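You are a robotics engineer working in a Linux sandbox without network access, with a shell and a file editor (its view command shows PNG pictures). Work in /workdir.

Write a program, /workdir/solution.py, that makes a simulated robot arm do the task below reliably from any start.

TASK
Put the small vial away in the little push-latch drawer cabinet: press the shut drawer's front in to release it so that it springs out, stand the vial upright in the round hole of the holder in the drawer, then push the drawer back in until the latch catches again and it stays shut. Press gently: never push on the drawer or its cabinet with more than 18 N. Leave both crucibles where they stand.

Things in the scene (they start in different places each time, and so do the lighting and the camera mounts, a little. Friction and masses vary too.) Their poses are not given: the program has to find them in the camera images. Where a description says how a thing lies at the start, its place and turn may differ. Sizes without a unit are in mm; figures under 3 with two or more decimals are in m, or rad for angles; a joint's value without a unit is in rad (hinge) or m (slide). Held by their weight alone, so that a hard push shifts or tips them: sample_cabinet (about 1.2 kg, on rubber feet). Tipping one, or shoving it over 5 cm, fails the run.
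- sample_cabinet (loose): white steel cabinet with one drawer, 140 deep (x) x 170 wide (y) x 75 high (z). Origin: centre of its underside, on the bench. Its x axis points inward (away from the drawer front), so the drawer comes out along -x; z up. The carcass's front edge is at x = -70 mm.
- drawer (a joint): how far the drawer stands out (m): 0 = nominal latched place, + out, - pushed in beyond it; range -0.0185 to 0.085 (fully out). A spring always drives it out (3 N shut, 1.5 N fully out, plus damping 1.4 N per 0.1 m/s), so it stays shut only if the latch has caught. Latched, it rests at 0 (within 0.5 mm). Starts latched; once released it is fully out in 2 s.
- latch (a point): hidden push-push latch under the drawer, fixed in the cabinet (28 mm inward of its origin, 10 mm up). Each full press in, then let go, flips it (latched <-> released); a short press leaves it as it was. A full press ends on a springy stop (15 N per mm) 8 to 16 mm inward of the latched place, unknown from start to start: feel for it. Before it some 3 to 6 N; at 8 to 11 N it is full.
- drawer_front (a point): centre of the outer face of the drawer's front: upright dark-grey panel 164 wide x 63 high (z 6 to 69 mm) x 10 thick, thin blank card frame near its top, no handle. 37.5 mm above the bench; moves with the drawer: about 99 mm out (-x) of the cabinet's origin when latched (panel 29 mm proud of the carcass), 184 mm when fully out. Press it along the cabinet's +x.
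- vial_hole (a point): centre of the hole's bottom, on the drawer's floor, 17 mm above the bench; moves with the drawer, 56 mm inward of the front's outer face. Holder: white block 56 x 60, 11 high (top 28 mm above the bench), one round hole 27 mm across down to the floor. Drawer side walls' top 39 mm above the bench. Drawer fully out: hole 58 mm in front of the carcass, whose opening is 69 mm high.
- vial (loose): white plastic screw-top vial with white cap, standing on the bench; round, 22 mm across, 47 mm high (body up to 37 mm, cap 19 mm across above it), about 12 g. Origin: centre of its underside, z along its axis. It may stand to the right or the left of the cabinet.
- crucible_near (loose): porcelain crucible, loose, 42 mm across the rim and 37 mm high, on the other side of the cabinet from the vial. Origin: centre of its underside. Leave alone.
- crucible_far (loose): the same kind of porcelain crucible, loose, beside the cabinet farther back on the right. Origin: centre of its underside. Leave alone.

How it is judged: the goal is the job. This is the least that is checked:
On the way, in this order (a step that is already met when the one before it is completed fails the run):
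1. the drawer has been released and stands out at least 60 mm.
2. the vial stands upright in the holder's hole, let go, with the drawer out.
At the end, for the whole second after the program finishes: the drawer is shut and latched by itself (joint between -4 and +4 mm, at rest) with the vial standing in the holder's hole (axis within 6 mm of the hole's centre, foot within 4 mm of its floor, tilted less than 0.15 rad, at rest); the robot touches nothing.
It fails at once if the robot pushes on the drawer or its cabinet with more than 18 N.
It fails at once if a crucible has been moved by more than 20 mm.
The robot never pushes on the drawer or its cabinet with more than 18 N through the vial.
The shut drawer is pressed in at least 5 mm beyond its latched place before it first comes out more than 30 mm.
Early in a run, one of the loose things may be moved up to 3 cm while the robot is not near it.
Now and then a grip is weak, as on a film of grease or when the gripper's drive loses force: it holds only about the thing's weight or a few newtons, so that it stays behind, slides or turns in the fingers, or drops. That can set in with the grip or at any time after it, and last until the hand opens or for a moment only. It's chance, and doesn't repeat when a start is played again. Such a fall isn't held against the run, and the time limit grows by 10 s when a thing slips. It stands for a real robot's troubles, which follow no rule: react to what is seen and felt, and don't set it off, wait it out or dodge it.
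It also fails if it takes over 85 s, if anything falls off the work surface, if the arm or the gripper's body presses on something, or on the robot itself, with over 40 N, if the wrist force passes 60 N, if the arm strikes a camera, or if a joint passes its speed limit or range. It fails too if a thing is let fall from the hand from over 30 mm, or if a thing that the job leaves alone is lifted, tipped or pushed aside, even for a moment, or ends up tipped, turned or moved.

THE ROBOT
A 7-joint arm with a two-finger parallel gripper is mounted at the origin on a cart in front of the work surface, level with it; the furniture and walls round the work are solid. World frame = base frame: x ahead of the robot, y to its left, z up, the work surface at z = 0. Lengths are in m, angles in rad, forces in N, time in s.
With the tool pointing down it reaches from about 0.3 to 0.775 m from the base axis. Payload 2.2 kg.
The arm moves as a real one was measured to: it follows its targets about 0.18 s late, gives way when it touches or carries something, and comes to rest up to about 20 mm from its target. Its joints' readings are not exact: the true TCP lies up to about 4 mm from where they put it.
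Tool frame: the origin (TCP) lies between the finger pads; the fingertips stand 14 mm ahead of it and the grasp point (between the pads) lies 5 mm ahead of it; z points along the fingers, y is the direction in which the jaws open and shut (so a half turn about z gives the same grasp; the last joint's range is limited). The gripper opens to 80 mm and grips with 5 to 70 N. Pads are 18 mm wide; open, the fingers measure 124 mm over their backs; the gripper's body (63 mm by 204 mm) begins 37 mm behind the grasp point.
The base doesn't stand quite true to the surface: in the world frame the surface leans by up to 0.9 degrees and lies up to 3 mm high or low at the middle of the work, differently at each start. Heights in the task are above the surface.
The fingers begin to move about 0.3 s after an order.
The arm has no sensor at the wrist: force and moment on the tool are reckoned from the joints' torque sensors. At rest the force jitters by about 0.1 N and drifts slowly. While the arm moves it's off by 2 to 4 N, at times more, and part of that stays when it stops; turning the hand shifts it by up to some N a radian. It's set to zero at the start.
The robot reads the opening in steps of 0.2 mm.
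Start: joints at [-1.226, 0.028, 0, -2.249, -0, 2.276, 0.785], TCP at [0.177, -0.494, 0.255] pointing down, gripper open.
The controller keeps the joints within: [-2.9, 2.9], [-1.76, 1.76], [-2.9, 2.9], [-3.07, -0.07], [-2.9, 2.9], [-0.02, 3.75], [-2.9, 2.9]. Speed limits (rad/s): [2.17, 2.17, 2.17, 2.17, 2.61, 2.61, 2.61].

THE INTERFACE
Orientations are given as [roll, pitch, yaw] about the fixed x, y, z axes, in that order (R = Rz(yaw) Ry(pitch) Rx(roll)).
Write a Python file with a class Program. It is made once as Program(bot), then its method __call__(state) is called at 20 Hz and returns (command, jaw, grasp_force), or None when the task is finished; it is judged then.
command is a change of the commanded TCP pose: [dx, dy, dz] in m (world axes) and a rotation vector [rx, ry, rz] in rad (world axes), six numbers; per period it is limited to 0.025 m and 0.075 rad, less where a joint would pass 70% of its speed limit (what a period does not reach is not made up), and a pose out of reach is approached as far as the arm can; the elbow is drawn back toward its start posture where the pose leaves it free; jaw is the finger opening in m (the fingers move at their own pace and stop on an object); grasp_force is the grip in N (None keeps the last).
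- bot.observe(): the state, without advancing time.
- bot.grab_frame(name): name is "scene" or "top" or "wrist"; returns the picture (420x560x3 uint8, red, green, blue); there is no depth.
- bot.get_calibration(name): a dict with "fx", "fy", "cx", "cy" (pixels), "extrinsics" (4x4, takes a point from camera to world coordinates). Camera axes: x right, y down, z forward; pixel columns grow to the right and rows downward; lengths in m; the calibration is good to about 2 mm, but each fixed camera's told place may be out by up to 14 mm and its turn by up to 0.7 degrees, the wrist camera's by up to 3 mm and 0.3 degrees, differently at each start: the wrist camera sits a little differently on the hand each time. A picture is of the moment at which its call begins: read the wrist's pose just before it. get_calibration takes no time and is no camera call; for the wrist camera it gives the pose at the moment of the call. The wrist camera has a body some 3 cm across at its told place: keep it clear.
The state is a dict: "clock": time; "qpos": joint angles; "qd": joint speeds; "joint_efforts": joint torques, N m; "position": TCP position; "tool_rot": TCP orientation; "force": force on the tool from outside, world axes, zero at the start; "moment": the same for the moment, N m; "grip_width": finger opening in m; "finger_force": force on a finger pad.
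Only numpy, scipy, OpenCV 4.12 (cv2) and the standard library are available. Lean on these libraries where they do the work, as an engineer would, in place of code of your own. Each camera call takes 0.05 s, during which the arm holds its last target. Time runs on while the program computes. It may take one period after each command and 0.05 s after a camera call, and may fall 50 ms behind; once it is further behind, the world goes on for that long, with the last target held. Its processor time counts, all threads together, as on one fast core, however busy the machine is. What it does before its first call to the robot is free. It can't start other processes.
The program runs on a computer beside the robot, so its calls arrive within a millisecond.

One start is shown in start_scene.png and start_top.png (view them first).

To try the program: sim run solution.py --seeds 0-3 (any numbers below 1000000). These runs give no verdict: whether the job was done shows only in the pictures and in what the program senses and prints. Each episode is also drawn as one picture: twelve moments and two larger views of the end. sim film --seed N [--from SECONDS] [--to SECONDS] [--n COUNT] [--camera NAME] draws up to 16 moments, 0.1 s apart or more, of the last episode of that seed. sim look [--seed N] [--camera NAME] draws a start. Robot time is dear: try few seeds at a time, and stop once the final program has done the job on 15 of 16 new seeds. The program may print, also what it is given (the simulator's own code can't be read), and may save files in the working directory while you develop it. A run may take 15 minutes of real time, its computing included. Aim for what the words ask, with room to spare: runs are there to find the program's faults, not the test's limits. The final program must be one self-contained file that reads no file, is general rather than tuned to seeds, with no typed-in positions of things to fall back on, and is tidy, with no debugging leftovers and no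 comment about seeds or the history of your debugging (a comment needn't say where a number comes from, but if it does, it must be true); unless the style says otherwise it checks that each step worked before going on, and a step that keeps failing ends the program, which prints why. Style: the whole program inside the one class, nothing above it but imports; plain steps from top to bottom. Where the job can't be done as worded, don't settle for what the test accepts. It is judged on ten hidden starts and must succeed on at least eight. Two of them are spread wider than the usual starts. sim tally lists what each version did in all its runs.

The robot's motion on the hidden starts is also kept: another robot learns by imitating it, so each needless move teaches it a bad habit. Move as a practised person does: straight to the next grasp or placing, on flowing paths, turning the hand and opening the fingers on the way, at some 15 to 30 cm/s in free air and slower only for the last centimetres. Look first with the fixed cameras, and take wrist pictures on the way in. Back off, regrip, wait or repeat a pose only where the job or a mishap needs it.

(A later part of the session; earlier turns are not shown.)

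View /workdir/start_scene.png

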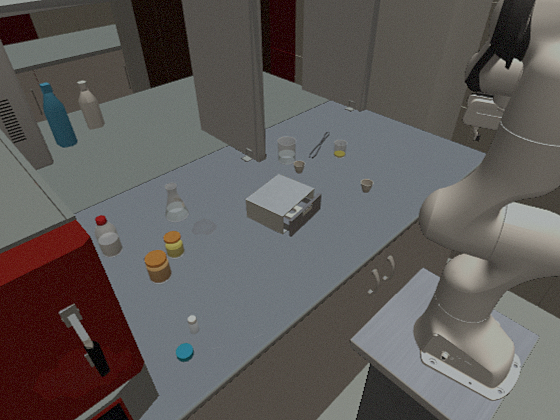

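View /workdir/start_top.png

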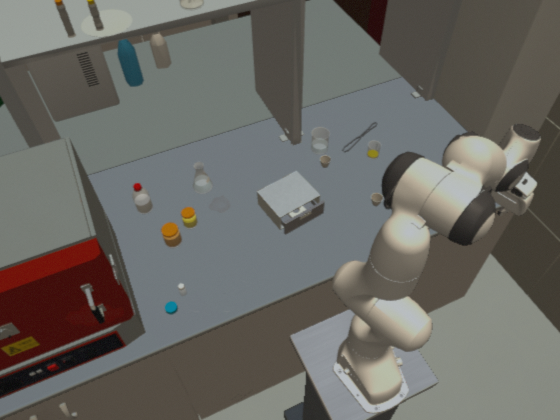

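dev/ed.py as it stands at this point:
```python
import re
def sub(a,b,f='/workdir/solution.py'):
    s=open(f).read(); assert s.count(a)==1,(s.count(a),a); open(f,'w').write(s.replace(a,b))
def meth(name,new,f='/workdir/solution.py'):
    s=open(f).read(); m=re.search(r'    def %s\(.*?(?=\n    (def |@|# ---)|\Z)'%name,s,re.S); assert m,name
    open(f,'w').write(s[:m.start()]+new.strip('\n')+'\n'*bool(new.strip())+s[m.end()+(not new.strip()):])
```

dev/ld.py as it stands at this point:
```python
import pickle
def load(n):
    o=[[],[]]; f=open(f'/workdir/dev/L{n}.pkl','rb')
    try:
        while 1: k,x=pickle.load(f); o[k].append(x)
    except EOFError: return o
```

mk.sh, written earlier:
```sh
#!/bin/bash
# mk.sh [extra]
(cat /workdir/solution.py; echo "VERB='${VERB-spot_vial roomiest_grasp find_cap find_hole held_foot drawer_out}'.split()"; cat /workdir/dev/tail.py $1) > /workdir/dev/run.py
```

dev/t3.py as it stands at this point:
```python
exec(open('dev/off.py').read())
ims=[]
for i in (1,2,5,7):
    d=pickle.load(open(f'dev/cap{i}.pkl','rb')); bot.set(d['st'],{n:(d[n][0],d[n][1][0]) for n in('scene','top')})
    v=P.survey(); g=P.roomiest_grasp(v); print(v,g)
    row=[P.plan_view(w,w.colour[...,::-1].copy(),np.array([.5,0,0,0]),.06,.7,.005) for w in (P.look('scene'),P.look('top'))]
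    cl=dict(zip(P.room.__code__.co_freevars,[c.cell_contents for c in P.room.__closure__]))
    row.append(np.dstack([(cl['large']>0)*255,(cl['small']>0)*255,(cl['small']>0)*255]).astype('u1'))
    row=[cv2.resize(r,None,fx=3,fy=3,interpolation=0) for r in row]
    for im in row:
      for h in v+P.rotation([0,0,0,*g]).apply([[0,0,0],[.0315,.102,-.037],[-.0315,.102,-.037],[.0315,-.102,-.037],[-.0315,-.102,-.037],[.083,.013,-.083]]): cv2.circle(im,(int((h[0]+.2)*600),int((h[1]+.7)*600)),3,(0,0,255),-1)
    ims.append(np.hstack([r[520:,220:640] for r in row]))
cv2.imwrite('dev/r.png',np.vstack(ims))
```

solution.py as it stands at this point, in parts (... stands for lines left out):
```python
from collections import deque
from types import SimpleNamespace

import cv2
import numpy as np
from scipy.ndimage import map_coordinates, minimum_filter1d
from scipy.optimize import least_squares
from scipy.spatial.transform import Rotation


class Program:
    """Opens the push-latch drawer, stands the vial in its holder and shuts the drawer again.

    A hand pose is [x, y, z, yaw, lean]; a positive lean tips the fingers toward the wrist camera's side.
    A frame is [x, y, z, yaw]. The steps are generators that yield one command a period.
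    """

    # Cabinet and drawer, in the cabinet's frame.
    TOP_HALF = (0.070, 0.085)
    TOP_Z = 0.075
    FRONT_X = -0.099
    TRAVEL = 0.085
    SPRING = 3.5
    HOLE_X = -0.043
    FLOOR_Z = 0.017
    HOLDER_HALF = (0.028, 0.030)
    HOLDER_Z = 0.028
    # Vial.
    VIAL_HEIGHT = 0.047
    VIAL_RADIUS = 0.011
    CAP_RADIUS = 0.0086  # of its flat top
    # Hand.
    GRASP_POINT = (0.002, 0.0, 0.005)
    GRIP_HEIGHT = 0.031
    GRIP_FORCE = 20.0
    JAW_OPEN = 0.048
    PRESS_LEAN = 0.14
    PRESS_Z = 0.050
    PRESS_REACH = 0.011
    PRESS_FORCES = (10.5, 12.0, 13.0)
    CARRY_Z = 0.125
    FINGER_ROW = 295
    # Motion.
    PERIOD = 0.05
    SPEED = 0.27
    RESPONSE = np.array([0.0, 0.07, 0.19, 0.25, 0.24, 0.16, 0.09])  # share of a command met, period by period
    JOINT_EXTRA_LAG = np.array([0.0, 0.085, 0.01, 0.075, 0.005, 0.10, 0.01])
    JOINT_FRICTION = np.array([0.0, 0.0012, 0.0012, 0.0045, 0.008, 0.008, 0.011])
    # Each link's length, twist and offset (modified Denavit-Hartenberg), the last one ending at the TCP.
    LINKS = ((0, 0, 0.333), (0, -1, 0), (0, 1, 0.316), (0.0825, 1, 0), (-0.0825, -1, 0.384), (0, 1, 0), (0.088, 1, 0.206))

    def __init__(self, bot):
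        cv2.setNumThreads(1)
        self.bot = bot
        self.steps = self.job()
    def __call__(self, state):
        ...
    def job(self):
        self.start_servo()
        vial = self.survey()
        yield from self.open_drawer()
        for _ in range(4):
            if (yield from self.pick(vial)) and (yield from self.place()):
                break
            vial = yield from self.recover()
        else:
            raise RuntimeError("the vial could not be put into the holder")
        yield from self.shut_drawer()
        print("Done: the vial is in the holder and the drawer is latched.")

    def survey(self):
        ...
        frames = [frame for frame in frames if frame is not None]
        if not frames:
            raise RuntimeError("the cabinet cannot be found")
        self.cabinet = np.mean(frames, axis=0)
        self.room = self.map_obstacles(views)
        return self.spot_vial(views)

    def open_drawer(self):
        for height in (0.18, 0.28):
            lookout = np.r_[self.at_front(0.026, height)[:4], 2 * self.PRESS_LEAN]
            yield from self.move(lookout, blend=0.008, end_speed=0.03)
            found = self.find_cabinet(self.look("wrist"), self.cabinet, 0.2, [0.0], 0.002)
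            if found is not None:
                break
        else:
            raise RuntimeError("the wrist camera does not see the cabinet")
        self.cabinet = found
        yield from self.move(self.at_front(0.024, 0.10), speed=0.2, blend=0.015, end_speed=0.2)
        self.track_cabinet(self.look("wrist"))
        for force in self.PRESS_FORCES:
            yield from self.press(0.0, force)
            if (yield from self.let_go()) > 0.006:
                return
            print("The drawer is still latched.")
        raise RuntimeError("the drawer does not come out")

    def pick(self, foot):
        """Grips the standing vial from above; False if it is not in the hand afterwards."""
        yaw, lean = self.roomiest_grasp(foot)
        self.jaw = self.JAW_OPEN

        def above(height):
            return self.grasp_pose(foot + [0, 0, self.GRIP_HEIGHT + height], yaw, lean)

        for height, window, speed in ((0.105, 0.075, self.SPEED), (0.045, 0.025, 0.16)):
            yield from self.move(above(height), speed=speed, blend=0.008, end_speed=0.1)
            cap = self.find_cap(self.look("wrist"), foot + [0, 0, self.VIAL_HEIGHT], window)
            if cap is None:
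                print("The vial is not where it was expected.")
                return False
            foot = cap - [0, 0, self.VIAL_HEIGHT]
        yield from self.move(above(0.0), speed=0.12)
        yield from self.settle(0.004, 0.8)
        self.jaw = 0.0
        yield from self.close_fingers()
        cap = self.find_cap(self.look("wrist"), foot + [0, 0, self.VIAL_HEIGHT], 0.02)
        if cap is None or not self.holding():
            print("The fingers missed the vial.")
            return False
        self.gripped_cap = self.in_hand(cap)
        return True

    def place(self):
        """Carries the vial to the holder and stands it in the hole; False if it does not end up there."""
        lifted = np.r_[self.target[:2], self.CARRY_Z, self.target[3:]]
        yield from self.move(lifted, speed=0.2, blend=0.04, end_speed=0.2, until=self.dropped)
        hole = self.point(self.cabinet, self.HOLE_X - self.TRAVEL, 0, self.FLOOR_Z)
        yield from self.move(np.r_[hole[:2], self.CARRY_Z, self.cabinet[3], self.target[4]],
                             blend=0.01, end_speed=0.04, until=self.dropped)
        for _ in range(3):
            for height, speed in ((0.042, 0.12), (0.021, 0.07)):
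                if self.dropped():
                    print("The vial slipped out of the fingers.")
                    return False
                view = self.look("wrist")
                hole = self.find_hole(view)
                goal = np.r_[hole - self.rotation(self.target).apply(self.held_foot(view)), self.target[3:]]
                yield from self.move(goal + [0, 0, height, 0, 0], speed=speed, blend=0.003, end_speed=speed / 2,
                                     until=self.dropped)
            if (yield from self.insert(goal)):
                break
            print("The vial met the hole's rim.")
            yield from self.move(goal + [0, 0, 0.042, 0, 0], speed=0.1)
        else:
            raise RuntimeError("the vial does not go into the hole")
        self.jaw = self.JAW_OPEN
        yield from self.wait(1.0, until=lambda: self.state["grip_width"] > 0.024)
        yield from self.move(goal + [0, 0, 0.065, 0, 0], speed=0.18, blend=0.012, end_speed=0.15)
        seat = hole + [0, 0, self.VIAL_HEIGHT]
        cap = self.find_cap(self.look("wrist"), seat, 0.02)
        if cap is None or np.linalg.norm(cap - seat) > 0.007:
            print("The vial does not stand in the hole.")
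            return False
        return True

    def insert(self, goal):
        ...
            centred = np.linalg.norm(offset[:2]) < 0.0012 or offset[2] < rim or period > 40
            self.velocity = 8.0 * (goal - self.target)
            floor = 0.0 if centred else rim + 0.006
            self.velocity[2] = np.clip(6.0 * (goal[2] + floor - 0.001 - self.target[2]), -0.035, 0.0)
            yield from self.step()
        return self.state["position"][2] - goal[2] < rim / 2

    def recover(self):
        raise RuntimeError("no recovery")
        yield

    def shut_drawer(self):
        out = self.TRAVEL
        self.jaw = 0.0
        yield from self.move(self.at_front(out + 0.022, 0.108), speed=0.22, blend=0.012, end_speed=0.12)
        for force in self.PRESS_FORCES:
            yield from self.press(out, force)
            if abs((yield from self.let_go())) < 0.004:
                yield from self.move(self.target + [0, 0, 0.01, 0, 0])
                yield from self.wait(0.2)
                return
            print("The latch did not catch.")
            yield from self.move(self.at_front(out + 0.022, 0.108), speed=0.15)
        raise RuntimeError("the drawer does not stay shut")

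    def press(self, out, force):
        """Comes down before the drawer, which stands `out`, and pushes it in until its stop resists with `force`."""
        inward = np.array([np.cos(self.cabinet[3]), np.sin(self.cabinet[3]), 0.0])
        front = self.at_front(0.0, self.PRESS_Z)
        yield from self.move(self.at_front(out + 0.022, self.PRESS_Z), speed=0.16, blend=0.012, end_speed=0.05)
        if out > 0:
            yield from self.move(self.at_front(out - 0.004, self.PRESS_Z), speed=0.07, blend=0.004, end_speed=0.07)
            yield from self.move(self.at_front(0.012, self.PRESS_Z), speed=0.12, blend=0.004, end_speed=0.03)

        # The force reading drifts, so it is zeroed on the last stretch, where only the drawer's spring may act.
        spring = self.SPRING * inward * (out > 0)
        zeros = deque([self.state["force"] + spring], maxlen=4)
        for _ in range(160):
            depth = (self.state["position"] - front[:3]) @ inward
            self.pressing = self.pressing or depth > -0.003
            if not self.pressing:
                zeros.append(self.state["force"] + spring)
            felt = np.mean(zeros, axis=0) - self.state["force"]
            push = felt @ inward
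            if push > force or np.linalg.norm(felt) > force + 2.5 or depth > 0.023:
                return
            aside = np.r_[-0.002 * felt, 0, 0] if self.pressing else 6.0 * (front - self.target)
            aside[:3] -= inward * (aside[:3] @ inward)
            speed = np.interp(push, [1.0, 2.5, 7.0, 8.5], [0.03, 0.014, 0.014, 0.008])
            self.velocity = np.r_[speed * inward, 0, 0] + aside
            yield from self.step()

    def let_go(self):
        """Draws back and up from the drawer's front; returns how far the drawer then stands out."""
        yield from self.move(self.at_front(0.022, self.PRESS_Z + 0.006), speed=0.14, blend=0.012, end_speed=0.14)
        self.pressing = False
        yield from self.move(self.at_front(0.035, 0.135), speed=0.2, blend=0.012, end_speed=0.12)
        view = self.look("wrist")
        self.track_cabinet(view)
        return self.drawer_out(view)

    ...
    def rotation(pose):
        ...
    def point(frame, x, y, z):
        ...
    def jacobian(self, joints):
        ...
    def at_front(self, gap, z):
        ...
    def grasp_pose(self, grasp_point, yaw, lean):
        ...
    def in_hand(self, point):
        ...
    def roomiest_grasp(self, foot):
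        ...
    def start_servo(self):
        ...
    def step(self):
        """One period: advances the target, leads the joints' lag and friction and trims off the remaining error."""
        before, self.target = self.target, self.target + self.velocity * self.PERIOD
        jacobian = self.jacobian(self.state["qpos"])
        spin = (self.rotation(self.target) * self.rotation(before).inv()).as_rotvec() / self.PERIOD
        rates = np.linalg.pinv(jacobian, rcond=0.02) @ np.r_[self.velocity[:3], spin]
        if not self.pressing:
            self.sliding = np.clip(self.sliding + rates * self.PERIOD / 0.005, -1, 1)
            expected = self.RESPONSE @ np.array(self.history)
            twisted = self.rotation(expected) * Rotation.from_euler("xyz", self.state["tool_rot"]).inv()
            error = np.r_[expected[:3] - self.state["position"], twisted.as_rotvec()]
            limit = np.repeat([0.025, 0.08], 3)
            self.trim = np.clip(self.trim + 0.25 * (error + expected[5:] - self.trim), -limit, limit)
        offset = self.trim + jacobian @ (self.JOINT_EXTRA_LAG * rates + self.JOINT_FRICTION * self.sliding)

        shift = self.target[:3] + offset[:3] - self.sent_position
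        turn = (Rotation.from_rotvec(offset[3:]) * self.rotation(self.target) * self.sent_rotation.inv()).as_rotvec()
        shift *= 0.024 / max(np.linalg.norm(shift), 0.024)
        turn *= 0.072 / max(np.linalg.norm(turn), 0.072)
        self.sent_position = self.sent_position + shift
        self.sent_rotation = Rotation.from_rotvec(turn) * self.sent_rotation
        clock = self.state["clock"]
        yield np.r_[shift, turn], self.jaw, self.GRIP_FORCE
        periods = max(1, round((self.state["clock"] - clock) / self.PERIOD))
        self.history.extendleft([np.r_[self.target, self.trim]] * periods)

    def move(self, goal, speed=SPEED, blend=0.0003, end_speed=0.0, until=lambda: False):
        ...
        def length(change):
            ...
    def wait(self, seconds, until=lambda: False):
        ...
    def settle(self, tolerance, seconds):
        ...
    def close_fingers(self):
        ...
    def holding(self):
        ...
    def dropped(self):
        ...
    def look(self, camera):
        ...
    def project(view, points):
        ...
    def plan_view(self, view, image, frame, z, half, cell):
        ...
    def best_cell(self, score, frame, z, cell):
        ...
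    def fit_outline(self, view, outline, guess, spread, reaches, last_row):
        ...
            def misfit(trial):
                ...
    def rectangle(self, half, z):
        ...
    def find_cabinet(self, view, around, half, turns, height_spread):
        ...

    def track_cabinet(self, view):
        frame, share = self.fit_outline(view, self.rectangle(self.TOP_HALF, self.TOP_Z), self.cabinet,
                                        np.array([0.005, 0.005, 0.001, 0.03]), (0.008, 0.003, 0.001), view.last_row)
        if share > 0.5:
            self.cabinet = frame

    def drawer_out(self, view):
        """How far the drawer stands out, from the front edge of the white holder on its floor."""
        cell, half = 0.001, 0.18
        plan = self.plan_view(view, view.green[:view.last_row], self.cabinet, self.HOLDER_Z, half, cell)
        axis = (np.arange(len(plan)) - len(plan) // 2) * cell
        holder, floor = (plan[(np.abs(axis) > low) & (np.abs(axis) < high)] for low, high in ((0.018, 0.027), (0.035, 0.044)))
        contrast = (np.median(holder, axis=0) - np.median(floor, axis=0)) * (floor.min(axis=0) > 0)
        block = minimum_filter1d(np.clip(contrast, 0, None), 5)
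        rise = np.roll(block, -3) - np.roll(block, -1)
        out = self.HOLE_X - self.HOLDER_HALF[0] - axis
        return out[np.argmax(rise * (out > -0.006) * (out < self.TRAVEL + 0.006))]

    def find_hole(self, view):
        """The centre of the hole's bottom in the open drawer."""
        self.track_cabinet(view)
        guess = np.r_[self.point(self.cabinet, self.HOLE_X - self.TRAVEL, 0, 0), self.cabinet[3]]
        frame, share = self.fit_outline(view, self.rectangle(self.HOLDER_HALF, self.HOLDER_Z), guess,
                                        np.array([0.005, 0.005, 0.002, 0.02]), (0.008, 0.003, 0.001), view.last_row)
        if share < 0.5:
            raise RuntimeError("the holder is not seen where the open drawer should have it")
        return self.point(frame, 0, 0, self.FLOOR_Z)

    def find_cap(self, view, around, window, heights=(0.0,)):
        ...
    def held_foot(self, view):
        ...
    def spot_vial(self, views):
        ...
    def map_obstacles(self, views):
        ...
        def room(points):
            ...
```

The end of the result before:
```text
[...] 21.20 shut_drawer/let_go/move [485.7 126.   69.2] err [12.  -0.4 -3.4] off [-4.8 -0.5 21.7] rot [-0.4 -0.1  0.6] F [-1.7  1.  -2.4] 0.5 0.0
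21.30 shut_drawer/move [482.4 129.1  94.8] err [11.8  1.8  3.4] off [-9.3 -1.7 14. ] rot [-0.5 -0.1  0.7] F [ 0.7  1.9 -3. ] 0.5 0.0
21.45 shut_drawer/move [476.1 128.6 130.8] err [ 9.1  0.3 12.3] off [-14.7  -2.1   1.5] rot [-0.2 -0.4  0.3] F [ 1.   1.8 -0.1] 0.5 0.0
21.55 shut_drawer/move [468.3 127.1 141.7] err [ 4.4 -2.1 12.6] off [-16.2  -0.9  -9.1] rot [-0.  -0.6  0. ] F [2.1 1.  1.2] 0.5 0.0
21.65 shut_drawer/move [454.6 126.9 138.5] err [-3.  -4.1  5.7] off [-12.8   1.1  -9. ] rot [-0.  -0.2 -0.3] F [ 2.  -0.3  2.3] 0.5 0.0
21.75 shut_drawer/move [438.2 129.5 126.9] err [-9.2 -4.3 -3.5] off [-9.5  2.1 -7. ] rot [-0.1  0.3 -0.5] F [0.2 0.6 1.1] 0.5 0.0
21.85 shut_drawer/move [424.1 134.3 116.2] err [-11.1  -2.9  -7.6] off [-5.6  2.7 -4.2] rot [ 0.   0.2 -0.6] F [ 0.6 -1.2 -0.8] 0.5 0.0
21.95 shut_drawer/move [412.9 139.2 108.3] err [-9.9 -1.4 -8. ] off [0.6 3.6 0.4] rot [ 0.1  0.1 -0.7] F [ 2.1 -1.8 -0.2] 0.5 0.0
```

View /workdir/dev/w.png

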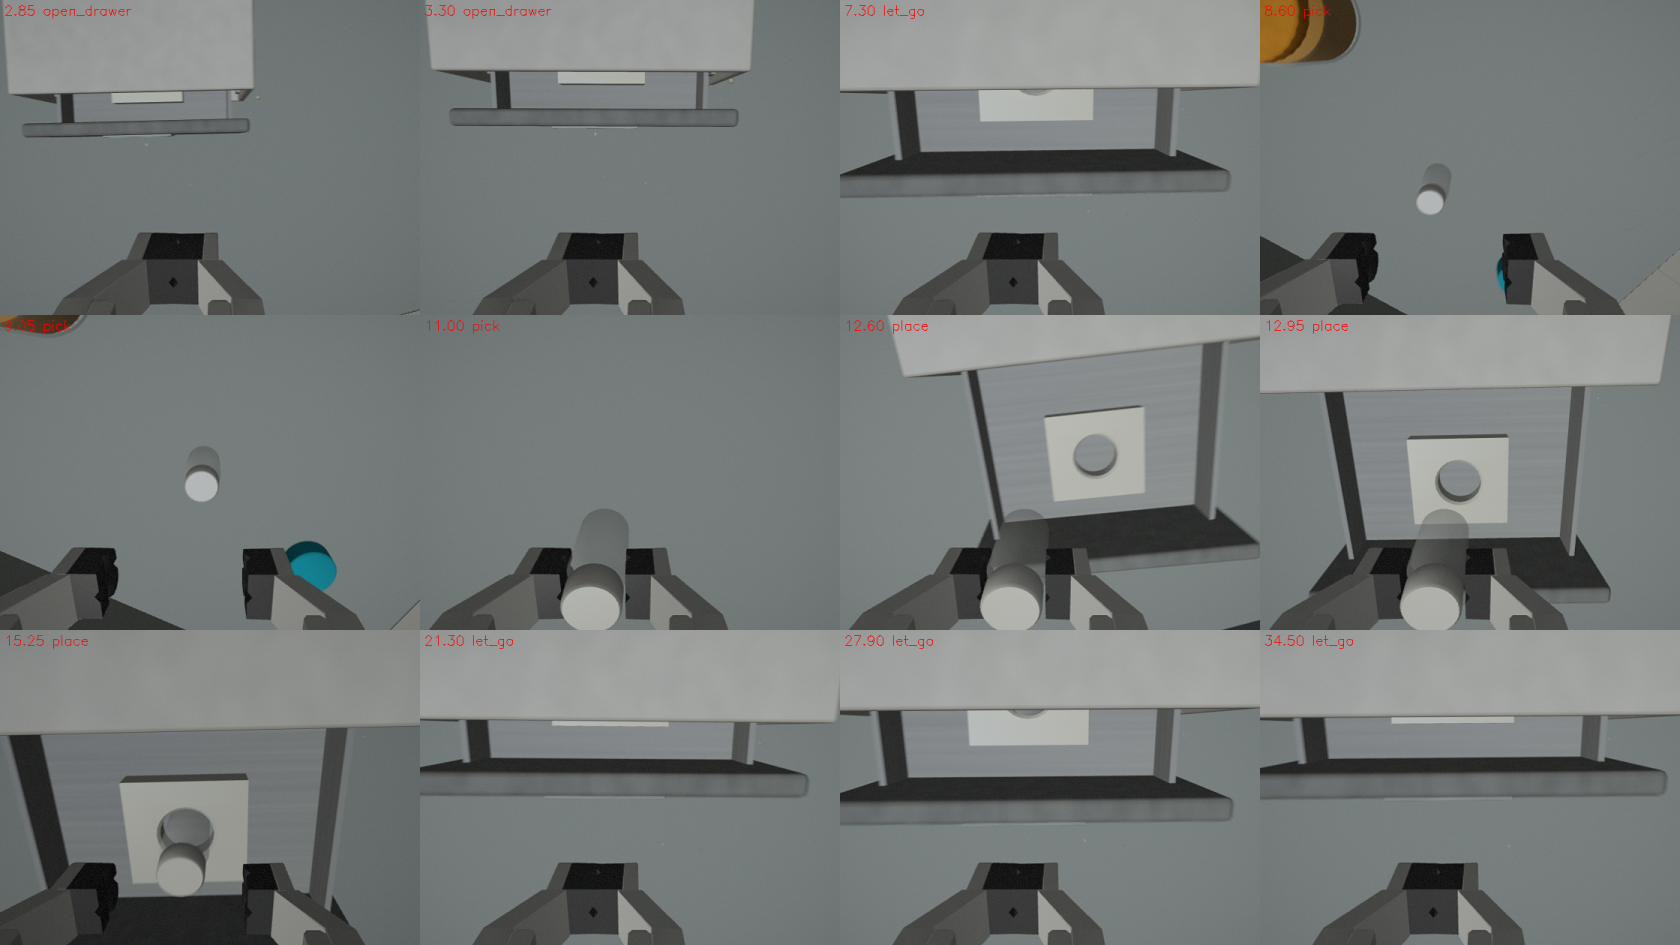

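```bash
cd /workdir/dev; cp L13407.pkl L1.pkl; cp L9535.pkl L2.pkl; cat > fr3.py <<'E'
exec(open('fr.py').read().split('A=[]')[0])
RS=np.array([0.0, 0.07, 0.19, 0.25, 0.24, 0.16, 0.09]);W=np.array([1,1,1,.2,.2,.2])
LAG=np.array([0.0, 0.085, 0.01, 0.075, 0.005, 0.10, 0.01]);FR=np.array([0.0, 0.0012, 0.0012, 0.0045, 0.008, 0.008, 0.011])
rot=lambda p:R.from_euler('xyz',[np.pi,-p[4],p[3]])
def rows(log,ex1=False):
    out=[];s=np.zeros(7);H=[np.zeros(27)]*7;pt=log[0][1];pv=np.zeros(7);TH=[pt]*7
    for i,l in enumerate(log[:-1]):
        st,tg=l[:2]
        ex=np.r_[RS@np.array(TH),np.zeros(6)] if ex1 else l[2]
        h=RS@np.array(H)
        e=np.r_[ex[:3]-st['position'],(rot(ex)*R.from_euler('xyz',st['tool_rot']).inv()).as_rotvec()]+ex[5:]+h[21:]
        J=jac(st['qpos'])
        if ex1 or not(st['finger_force']>0 and 'place' not in l[4] or 'let_go' in l[4] and st['position'][2]<.052):
            out.append((J,e,h[:7],h[7:14],h[14:21]))
        v=np.linalg.pinv(J,rcond=.02)@np.r_[tg[:3]-pt[:3],(rot(tg)*rot(pt).inv()).as_rotvec()]/.05;pt=tg
        s=np.clip(s+v*.05/.005,-1,1); ff=J@(LAG*v+FR*s)*(not ex1)
        for _ in range(round((log[i+1][0]['clock']-st['clock'])/.05)):
            H=[np.r_[s,v,(v-pv)/.05,ff]]+H[:-1];TH=[tg]+TH[:-1];pv=v;v=v*0
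    return out
D=rows(load(1)[0])+rows(load(2)[0])+rows([(st,np.r_[q,y,0]) for st,q,y in pickle.load(open('ex1.pkl','rb'))[0]],True)
J,e,s,v,a=map(np.array,zip(*D));JT=J.transpose(0,2,1);b=e*W;print(b.std(0)*1e3)
def fit(name,M):
    M=M*W[:,None];x=np.linalg.lstsq(M.reshape(-1,M.shape[-1]),b.ravel(),rcond=None)[0];print(name,(b-M@x).std(0)*1e3,'\n  ',x)
mv=lambda A,x:(A@x[...,None])
fit('joint',np.concatenate([J*s[:,None],J*v[:,None],J],-1))
fit('joint+acc',np.concatenate([J*s[:,None],J*v[:,None],J*a[:,None],J],-1))
P=np.diag([1,1,1,0,0,0.]);Q=np.eye(6)-P
for kx in (200,400,750,1500):
    K=np.diag([40,30,50,25,35,25,10.])+JT@np.diag([kx]*3+[15]*3)@J;C=J@np.linalg.inv(K)
    B=[C*s[:,None],C*v[:,None],mv(C@JT@P@J,v),mv(C@JT@Q@J,v),mv(J,v)]
    fit('K%d'%kx,np.concatenate(B+[C],-1))
    fit('K%d acc'%kx,np.concatenate(B+[mv(C@JT@P@J,a),mv(J,a),C*a[:,None],C],-1))
E
python3 fr3.py
```

```text
[6.8635 4.0948 5.6219 1.9398 1.7811 2.9737]
joint [3.6894 2.4421 3.6022 1.4876 2.0036 2.0011] 
   [ 0.0003  0.0049  0.0015  0.0062  0.0086  0.0083  0.0095  0.0026  0.069   0.0044  0.0617 -0.0012  0.0821  0.0159 -0.0098 -0.0028  0.0103  0.0071  0.0042 -0.0112 -0.0073]
joint+acc [3.7259 2.2593 3.3159 1.4723 2.0081 2.0057] 
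   [ 0.0005  0.0053  0.0017  0.006   0.0086  0.0072  0.0094  0.0002  0.0669  0.0044  0.0615  0.0009  0.0848  0.0161  0.0041  0.0037  0.0038  0.0023 -0.0012  0.0016 -0.0035 -0.0094 -0.0029  0.01
  0.0071  0.0039 -0.0109 -0.007 ]
K200 [2.4773 1.9673 3.0198 1.2028 1.0831 2.0073] 
   [ 0.0963  0.1485  0.2997  0.8024  0.6598  0.3832  0.2496  1.1806  4.4551  1.8923  2.449   0.4631  0.6934  0.3973 -1.9037  0.4327 -0.0092 -0.2805 -0.3272  0.6752  0.4649  0.2007 -0.1759 -0.1293]
K200 acc [2.293  1.7798 2.1718 1.174  1.0544 1.9762] 
   [ 0.132   0.2392  0.3477  0.7597  0.6322  0.4145  0.2486  1.2717  4.3694  2.3129  2.6887  0.7164  0.6475  0.5104 -2.0894  0.4455 -0.0124  3.6017 -0.0063 -0.0907  0.2981 -0.0939 -0.1605  0.0645
  0.2285  0.0034 -0.2948 -0.3245  0.7216  0.4472  0.1856 -0.2078 -0.1312]
K400 [2.4773 1.9828 3.0046 1.2442 1.3292 1.9957] 
   [ 0.1701  0.1002  0.4267  1.1406  0.6616  0.411   0.2662 -0.2878  5.1726  0.0029  2.3072  0.3489  0.3006  0.3288 -0.5699  0.2312  0.0002 -0.2485 -0.5679  0.7443  0.7714  0.1971 -0.0845 -0.1316]
K400 acc [2.3265 1.7823 2.1488 1.2527 1.328  1.9647] 
   [ 0.2132  0.2313  0.495   1.1061  0.6333  0.4081  0.2642 -0.2956  4.985   0.3782  2.5021  0.5863  0.3403  0.4242 -0.6403  0.2431 -0.0024  6.4527 -0.0071 -0.2204  0.3665 -0.1926 -0.2501  0.1469
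  0.212   0.0278 -0.2624 -0.5653  0.7983  0.7364  0.1884 -0.1131 -0.1344]
K750 [2.6245 2.0625 3.0323 1.3778 1.8147 1.9983] 
   [ 0.2529  0.1183  0.5998  1.4769  0.6303  0.3932  0.2661 -3.0184  6.3878 -4.0491  1.828   0.2955  0.0106  0.2694  0.0962  0.0296  0.011  -0.233  -1.0199  0.8737  1.3191  0.173   0.1105 -0.133 ]
K750 acc [2.5314 1.8483 2.2196 1.4128 1.8215 1.9657] 
   [ 0.2932  0.2995  0.7065  1.475   0.6015  0.3519  0.263  -3.1869  6.0653 -3.8034  1.9195  0.5345  0.1557  0.3475  0.0814  0.0399  0.0092 10.7328 -0.007  -0.3275  0.4102 -0.1784 -0.3007  0.1565
  0.1654  0.0278 -0.2434 -1.0175  0.938   1.2522  0.1721  0.0834 -0.1371]
K1500 [3.1697 2.1961 3.1288 1.5692 2.2201 2.0093] 
   [  0.346    0.4412   0.8298   1.5601   0.5767   0.364    0.26    -7.2524   9.2756 -10.8845   0.3291   0.5076  -0.0832   0.2707   0.3547  -0.1685   0.0202  -0.3105  -2.0498   1.0798   2.4985   0.0975
   0.5452  -0.129 ]
K1500 acc [3.1486 1.9656 2.421  1.6113 2.2231 1.9763] 
   [  0.3665   0.6997   0.9968   1.6194   0.5484   0.2875   0.2558  -7.686    8.725  -11.073    0.2572   0.764    0.1816   0.3341   0.3738  -0.1612   0.019   18.2084  -0.0062  -0.3274   0.4079   0.1582
  -0.2077   0.0761   0.0891   0.0047  -0.3153  -2.0538   1.1677   2.369    0.104    0.509   -0.1346]
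```

```bash
cd /workdir/dev; cat >> fr3.py <<'E'
print()
for kx,kr in ((200,15),(300,15),(200,8),(300,8),(300,4)):
    K=np.diag([40,30,50,25,35,25,10.])+JT@np.diag([kx]*3+[kr]*3)@J;C=J@np.linalg.inv(K)
    fit('S%d %d'%(kx,kr),np.concatenate([C*s[:,None],C*v[:,None],C],-1))
E
python3 fr3.py | tail -10
```

```text
S200 15 [2.5924 2.0157 3.0376 1.1997 1.0927 2.0494] 
   [ 0.069   0.178   0.2954  0.8085  0.6551  0.3785  0.266  -0.3247  3.9047  0.4383  1.7853  0.4769  0.531   0.4213 -0.285  -0.3609  0.7074  0.4865  0.1746 -0.1671 -0.1436]
S300 15 [2.5122 1.9907 3.006  1.1894 1.1716 2.0379] 
   [ 0.1205  0.1337  0.3679  0.9895  0.6602  0.404   0.2744 -0.3457  4.551   0.3595  2.0469  0.5518  0.4295  0.4594 -0.2884 -0.4666  0.7602  0.6322  0.1667 -0.1287 -0.1409]
S200 8 [2.5248 1.9698 2.988  1.1815 1.112  2.0218] 
   [ 0.0885  0.1632  0.2615  0.8063  0.5492  0.4166  0.2052 -0.0925  3.8351  0.2853  1.9903  0.4207  0.5383  0.32   -0.2986 -0.3461  0.6227  0.4829  0.1893 -0.1923 -0.112 ]
S300 8 [2.4815 1.9762 2.9738 1.1966 1.25   2.0217] 
   [ 0.14    0.1078  0.3305  0.9985  0.5432  0.4171  0.2051 -0.0947  4.472   0.1971  2.2367  0.4843  0.389   0.3309 -0.282  -0.4481  0.6521  0.6274  0.1927 -0.1436 -0.113 ]
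S300 4 [2.4741 1.9957 2.9557 1.2292 1.322  2.0189] 
   [ 0.1428  0.0879  0.3082  1.0053  0.4401  0.4085  0.156   0.0823  4.412   0.0996  2.3628  0.4435  0.3642  0.2459 -0.2571 -0.4365  0.5631  0.625   0.2148 -0.1463 -0.1013]
```

```bash
cd /workdir; cat > dev/e4.py <<'E'
from ed import *
sub('''    JOINT_EXTRA_LAG = np.array([0.0, 0.085, 0.01, 0.075, 0.005, 0.10, 0.01])
    JOINT_FRICTION = np.array([0.0, 0.0012, 0.0012, 0.0045, 0.008, 0.008, 0.011])
''','''    # Spring model of how the arm gives way, fitted to its logged motion.
    JOINT_STIFFNESS = np.diag([40.0, 30.0, 50.0, 25.0, 35.0, 25.0, 10.0])
    TOOL_STIFFNESS = np.diag([250.0, 250.0, 250.0, 8.0, 8.0, 8.0])
    JOINT_DRAG = np.array([0.0, 4.1, 0.25, 2.1, 0.45, 0.47, 0.33])
    JOINT_FRICTION = np.array([0.11, 0.14, 0.30, 0.90, 0.55, 0.42, 0.20])
''')
sub('''        offset = self.trim + jacobian @ (self.JOINT_EXTRA_LAG * rates + self.JOINT_FRICTION * self.sliding)
''','''        stiffness = self.JOINT_STIFFNESS + jacobian.T @ self.TOOL_STIFFNESS @ jacobian
        torques = self.JOINT_DRAG * rates + self.JOINT_FRICTION * self.sliding
        offset = self.trim + jacobian @ np.linalg.solve(stiffness, torques)
''')
sub("leads the joints' lag and friction","leads the joints' drag and friction")
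meth('drawer_out','''
    def drawer_out(self, view):
        """How far the drawer stands out, from where its front panel's lit top meets the dark inner face."""
        cell = 0.001
        plan = self.plan_view(view, view.green[:view.last_row], self.cabinet, self.PANEL_Z, 0.19, cell)
        middle = len(plan) // 2
        shade = np.median(plan[middle - 48:middle + 48], axis=0)
        darkening = (np.roll(shade, 1) - np.roll(shade, -1)) / (np.roll(shade, 1) + 1)
        out = self.FRONT_X + self.PANEL_THICKNESS - (np.arange(len(plan)) - middle) * cell
        darkening *= (out > -0.008) & (np.roll(shade, 3) > 0)
        return out[darkening.argmax()] if darkening.max() > 0.25 else self.TRAVEL
''')
sub(", minimum_filter1d","")
sub("    TRAVEL = 0.085\n","    PANEL_Z = 0.069\n    PANEL_THICKNESS = 0.010\n    TRAVEL = 0.085\n")
sub("speed = np.interp(push, [1.0, 2.5, 7.0, 8.5], [0.03, 0.014, 0.014, 0.008])","speed = min(np.interp(depth, [-0.01, 0.003], [0.04, 0.015]), np.interp(push, [5, 7, 9], [0.04, 0.015, 0.01]))")
sub("yield from self.move(self.at_front(0.035, 0.135), speed=0.2, blend=0.012, end_speed=0.12)","yield from self.move(self.at_front(0.026, 0.135), speed=0.2, blend=0.008, end_speed=0.1)")
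sub('''        yield from self.settle(0.004, 0.8)
''','''        yield from self.settle(0.009, 0.8)
''')
sub("JAW_OPEN = 0.048","JAW_OPEN = 0.046")
sub("goal + [0, 0, 0.065, 0, 0], speed=0.18, blend=0.012, end_speed=0.15","goal + [0, 0, 0.062, 0, 0], speed=0.18, blend=0.012, end_speed=0.1")
sub("self.at_front(out + 0.022, 0.108), speed=0.22","self.at_front(out + 0.022, 0.113), speed=0.22")
sub("self.at_front(out + 0.022, 0.108), speed=0.15","self.at_front(out + 0.022, 0.113), speed=0.15")
meth('recover','''
    def recover(self):
        self.jaw = self.JAW_OPEN
        yield from self.move(np.r_[self.state["position"][:2], 0.2, self.target[3], 0])
        for _ in range(3):
            yield from self.wait(0.5)
            self.look("wrist")
        self.look("scene"); self.look("top")
        raise RuntimeError("no recovery")
''')
E
cd dev; python3 e4.py; cat > t4.py <<'E'
import os; os.chdir('/workdir')
exec(open('dev/off.py').read())
sys.path.insert(0,'dev');from ld import load
for n in sys.argv[1:]:
  log,pics=load(n)
  for hw in (.085,.0842,.0835):
    P.TOP_HALF=(hw-.015,hw);print(n,hw)
    bot.set(pics[0][1],{p[0]:(p[2],p[3]) for p in pics[:2]});P.survey()
    W=[(view(p),p[4]) for p in pics[2:]]
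    P.cabinet=P.find_cabinet(W[0][0],P.cabinet,.2,[0.],.002)
    for w,t in W:
        if t in('open_drawer','let_go'): P.track_cabinet(w); print('  ',t,P.cabinet,round(P.share,2),round(P.drawer_out(w),3))
        if t=='place' and w is not [a for a,b in W if b=='place'][-1]: h=P.find_hole(w);print('  ',t,P.cabinet,h-P.point(P.cabinet,-.128,0,.017))
E
python3 t4.py 1 2
```

```text
1 0.085
   open_drawer [ 0.6086  0.095   0.0001 -0.2715] 1.0 0.012
   open_drawer [ 0.607   0.0944 -0.0009 -0.2731] 1.0 0.011
   let_go [ 0.6065  0.0944 -0.0042 -0.2721] 1.0 0.016
   place [ 0.607   0.094  -0.0045 -0.2697] [-0.0008 -0.0026  0.0066]
   place [ 0.6058  0.0897 -0.0047 -0.2734] [0.0007 0.0022 0.0049]
   let_go [ 0.6054  0.0898 -0.0065 -0.2726] 1.0 0.003
   let_go [ 0.6055  0.0897 -0.0069 -0.2725] 1.0 0.017
   let_go [ 0.6053  0.0898 -0.0078 -0.2717] 1.0 0.003
1 0.0842
   open_drawer [ 0.6073  0.0948  0.002  -0.2714] 1.0 0.01
   open_drawer [ 0.6059  0.0944  0.0006 -0.273 ] 1.0 0.01
   let_go [ 0.6056  0.0945 -0.0029 -0.272 ] 1.0 0.015
   place [ 0.6062  0.0943 -0.0032 -0.2698] [-0.     -0.0029  0.0053]
   place [ 0.6051  0.0899 -0.0034 -0.2735] [0.0014 0.002  0.0037]
   let_go [ 0.6046  0.0899 -0.0053 -0.2726] 1.0 0.002
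   let_go [ 0.6046  0.0899 -0.0057 -0.2725] 1.0 0.016
   let_go [ 0.6045  0.09   -0.0067 -0.2716] 1.0 0.002
1 0.0835
   open_drawer [ 0.6063  0.0946  0.0036 -0.2714] 1.0 0.01
   open_drawer [ 0.605   0.0947  0.0026 -0.2738] 0.94 0.009
   let_go [ 0.6048  0.0947 -0.0005 -0.2723] 1.0 0.014
   place [ 0.6054  0.0942 -0.0011 -0.2697] [ 0.0009 -0.0027  0.0031]
   place [ 0.6047  0.0907 -0.0011 -0.2736] [0.0018 0.0011 0.0014]
   let_go [ 0.604   0.0908 -0.0037 -0.2723] 1.0 0.001
   let_go [ 0.6041  0.0908 -0.0042 -0.2723] 1.0 0.015
   let_go [ 0.6039  0.0909 -0.0046 -0.2722] 1.0 0.001
2 0.085
   open_drawer [ 0.5684  0.1016 -0.001   0.2448] 1.0 0.016
   open_drawer [ 0.5672  0.1021 -0.0007  0.2456] 1.0 0.012
   let_go [ 0.5676  0.1014 -0.0012  0.2452] 1.0 0.016
   place [ 0.5665  0.1027 -0.0012  0.2466] [-0.0011 -0.0001  0.0025]
   place [ 0.5673  0.1033 -0.0007  0.2472] [-0.001  -0.0003  0.0023]
   let_go [ 0.5674  0.1023 -0.0004  0.2448] 1.0 0.002
   let_go [ 0.5673  0.1023 -0.0009  0.2459] 1.0 0.016
   let_go [ 0.5674  0.1024 -0.0012  0.2466] 1.0 0.002
2 0.0842
   open_drawer [0.5672 0.1011 0.0009 0.2448] 1.0 0.015
   open_drawer [0.5663 0.1018 0.0007 0.2456] 1.0 0.01
   let_go [0.5667 0.1014 0.0003 0.2453] 1.0 0.015
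   place [0.5656 0.1027 0.0003 0.2466] [-0.0002 -0.0001  0.0011]
   place [0.5664 0.103  0.0006 0.2473] [-0.0001 -0.      0.001 ]
   let_go [0.5667 0.102  0.0009 0.2448] 1.0 0.001
   let_go [0.5666 0.1019 0.0003 0.2459] 1.0 0.014
   let_go [0.5667 0.1018 0.001  0.2464] 1.0 0.001
2 0.0835
   open_drawer [0.5662 0.1006 0.0025 0.2448] 1.0 0.014
   open_drawer [0.5654 0.1016 0.0019 0.2456] 1.0 0.01
   let_go [0.566  0.1014 0.0016 0.2455] 1.0 0.013
   place [0.5648 0.1027 0.0016 0.2466] [ 0.0006 -0.0001 -0.0002]
   place [0.5657 0.1027 0.0017 0.2474] [ 0.0007  0.0003 -0.0001]
   let_go [0.5661 0.1015 0.0017 0.2444] 1.0 -0.0
   let_go [0.5659 0.1015 0.0011 0.2458] 1.0 0.013
   let_go [0.5661 0.1015 0.0008 0.2469] 1.0 -0.0
```

```bash
cd /workdir; cat > dev/e5.py <<'E'
from ed import *
sub("TOP_HALF = (0.070, 0.085)","TOP_HALF = (0.069, 0.084)  # inside its rounded edges")
meth('track_cabinet','''
    def track_cabinet(self, view, height_spread=1e-5):
        frame, share = self.fit_outline(view, self.rectangle(self.TOP_HALF, self.TOP_Z), self.cabinet,
                                        [0.005, 0.005, height_spread, 0.03], (0.008, 0.003, 0.001), view.last_row)
        if share > 0.5:
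            self.cabinet = frame
''')
sub('''        self.track_cabinet(self.look("wrist"))
''','''        self.track_cabinet(self.look("wrist"), 0.001)
''')
sub('''        return self.point(frame, 0, 0, self.FLOOR_Z)''','''        self.cabinet[2] = frame[2]
        return self.point(frame, 0, 0, self.FLOOR_Z)''')
sub("yield from self.move(self.at_front(0.026, 0.135), speed=0.2","yield from self.move(np.r_[self.at_front(0.026, 0.135)[:4], 0.04], speed=0.2")
E
cd dev; python3 e5.py; cd ..; VERB="spot_vial roomiest_grasp held_foot drawer_out" dev/mk.sh; sim run dev/run.py --seeds 2-7
cat > dev/sum.py <<'E'
import sys,numpy as np
from ld import load
np.set_printoptions(precision=1,suppress=True,linewidth=200)
for n in sys.argv[1:]:
    log,_=load(n);o=n+' '
    for ph in('open_drawer','shut_drawer'):
        L=[l for l in log if l[4].startswith(ph)]
        if L: o+='%s 2ff=%.1f zmin %.0f T=%.1f | '%(ph,2*max(l[0]['finger_force'] for l in L),1e3*min(l[0]['position'][2] for l in L),L[-1][0]['clock']-L[0][0]['clock'])
    L=[l for l in log if 'insert' in l[4]]
    if L: o+='insert T=%.2f Fz %.1f '%(len(L)*.05,np.ptp([l[0]['force'][2] for l in L]))
    E=np.array([l[0]['position']-l[2][:3] for l in log if 'press' not in l[4] and 'let_go' not in l[4]])*1e3
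    print(o,'err',E.std(0),abs(E).max(0),'q',np.max([l[0]['qpos'] for l in log],0),np.min([l[0]['qpos'] for l in log],0))
E
cd dev; python3 sum.py $(ls -t L*.pkl | head -6 | tr -d 'L.pkl')
```

```text
seed 2: ran (23.1 s, 0.05 s of it while the program computed)
  peaks (forces smoothed over 0.04 s; joint_speed as a share of its limit): {'wrist_N': 12.14, 'joint_speed': 0.47}
  printed:
    log 13407
    0.00 spot_vial [0.495 0.425 0.   ]
    7.40 drawer_out 0.015
    7.40 roomiest_grasp [-1.0732  0.    ]
    12.15 held_foot [-0.0016 -0.      0.0382]
    12.45 held_foot [-0.0013 -0.      0.0384]
    21.30 drawer_out -1.3877787807814457e-17
    Done: the vial is in the holder and the drawer is latched.
seed 3: ran (21.95 s)
  peaks (forces smoothed over 0.04 s; joint_speed as a share of its limit): {'wrist_N': 13.41, 'joint_speed': 0.46}
  printed:
    log 13157
    0.00 spot_vial [ 0.6025 -0.39    0.    ]
    6.35 drawer_out 0.013999999999999999
    6.35 roomiest_grasp [0.0243 0.    ]
    11.05 held_foot [ 0.0005 -0.0006  0.0367]
    11.45 held_foot [ 0.0005 -0.0006  0.0367]
    20.20 drawer_out -1.3877787807814457e-17
    Done: the vial is in the holder and the drawer is latched.
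seed 4: ran (22.15 s, 0.05 s of it while the program computed)
  peaks (forces smoothed over 0.04 s; joint_speed as a share of its limit): {'wrist_N': 11.46, 'joint_speed': 0.35}
  printed:
    log 10752
    0.00 spot_vial [ 0.5088 -0.3925  0.    ]
    7.40 drawer_out 0.013999999999999999
    7.40 roomiest_grasp [-0.2744  0.    ]
    13.15 held_foot [-0.0003 -0.0008  0.0392]
    13.50 held_foot [-0.0003 -0.0008  0.0392]
    20.40 drawer_out -1.3877787807814457e-17
    Done: the vial is in the holder and the drawer is latched.
seed 5: ran (20.3 s)
  peaks (forces smoothed over 0.04 s; joint_speed as a share of its limit): {'wrist_N': 13.15, 'joint_speed': 0.35}
  printed:
    log 11571
    0.00 spot_vial [ 0.4213 -0.2525  0.    ]
    7.15 drawer_out 0.012999999999999998
    7.15 roomiest_grasp [-0.1574  0.    ]
    11.80 held_foot [0.0016 0.0003 0.0424]
    12.10 held_foot [0.0013 0.0003 0.0422]
    18.55 drawer_out -1.3877787807814457e-17
    Done: the vial is in the holder and the drawer is latched.
seed 6: ran (21.8 s, 0.05 s of it while the program computed)
  peaks (forces smoothed over 0.04 s; joint_speed as a share of its limit): {'wrist_N': 11.02, 'joint_speed': 0.37}
  printed:
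    log 9651
    0.00 spot_vial [0.5225 0.3063 0.    ]
    7.30 drawer_out 0.013999999999999999
    7.30 roomiest_grasp [0.1001 0.    ]
    12.55 held_foot [-0.0021  0.0006  0.0389]
    12.85 held_foot [-0.0023  0.0006  0.0388]
    20.05 drawer_out -1.3877787807814457e-17
    Done: the vial is in the holder and the drawer is latched.
seed 7: ran (20.15 s)
  peaks (forces smoothed over 0.04 s; joint_speed as a share of its limit): {'wrist_N': 11.86, 'joint_speed': 0.63}
  printed:
    log 14560
    0.00 spot_vial [0.39   0.3375 0.    ]
    6.70 drawer_out 0.012999999999999998
    6.70 roomiest_grasp [-0.1876  0.    ]
    11.05 held_foot [-0.0031 -0.0012  0.0399]
    11.35 held_foot [-0.003  -0.0012  0.0399]
    18.40 drawer_out -1.3877787807814457e-17
    Done: the vial is in the holder and the drawer is latched.
seed 2 drawn, picture: /workdir/pics/film_22_2.png
seed 3 drawn, picture: /workdir/pics/film_22_3.png
seed 4 drawn, picture: /workdir/pics/film_22_4.png
seed 5 drawn, picture: /workdir/pics/film_22_5.png
seed 6 drawn, picture: /workdir/pics/film_22_6.png
seed 7 drawn, picture: /workdir/pics/film_22_7.png
6 run
9651 open_drawer 2ff=9.9 zmin 55 T=7.2 | shut_drawer 2ff=10.8 zmin 54 T=5.5 | insert T=0.95 Fz 1.3  err [2.4 2.9 3.8] [ 6.6  9.  12.3] q [ 0.4  0.6  0.3 -2.   0.1  2.9  1.3] [-1.2 -0.1 -0.1 -2.6 -0.2  2.3  0.7]
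14560 open_drawer 2ff=10.4 zmin 56 T=6.7 | shut_drawer 2ff=11.7 zmin 53 T=5.4 | insert T=0.95 Fz 2.0  err [1.8 3.1 3.7] [ 5.8  8.9 12.7] q [ 0.6  0.5  0.8 -2.3  0.3  3.   1.8] [-1.2 -0.5 -0.1 -3.  -0.8  2.3  0.7]
13407 open_drawer 2ff=11.0 zmin 53 T=7.3 | shut_drawer 2ff=11.0 zmin 50 T=5.5 | insert T=2.65 Fz 2.0  err [1.9 3.  3.5] [ 6.1 10.7 12.1] q [ 0.7  0.7  0.7 -1.8  0.2  3.   2.6] [-1.2 -0.4 -0.1 -2.9 -0.7  2.3  0.8]
13157 open_drawer 2ff=9.1 zmin 52 T=6.3 | shut_drawer 2ff=12.5 zmin 47 T=5.5 | insert T=2.65 Fz 1.1  err [2.2 2.5 3.8] [ 6.3  9.6 12.4] q [-0.3  0.9  0.3 -1.5  0.3  3.   0.8] [-1.2 -0.1 -0.  -2.7 -0.   2.2  0.2]
10752 open_drawer 2ff=11.4 zmin 54 T=7.3 | shut_drawer 2ff=11.0 zmin 50 T=5.3 | insert T=0.95 Fz 1.8  err [2.1 2.6 3.7] [ 6.4  9.9 12.2] q [ 0.1  0.7  0.5 -1.8  0.1  2.9  1.5] [-1.2 -0.2 -0.1 -2.7 -0.4  2.3  0.4]
11571 open_drawer 2ff=13.2 zmin 53 T=7.1 | shut_drawer 2ff=9.4 zmin 48 T=4.8 | insert T=1.00 Fz 2.1  err [2.3 2.7 3.9] [ 6.9  9.5 12. ] q [ 0.   0.5  0.4 -2.2  0.1  2.9  1.2] [-1.2 -0.2 -0.1 -2.7 -0.4  2.3  0.3]
```

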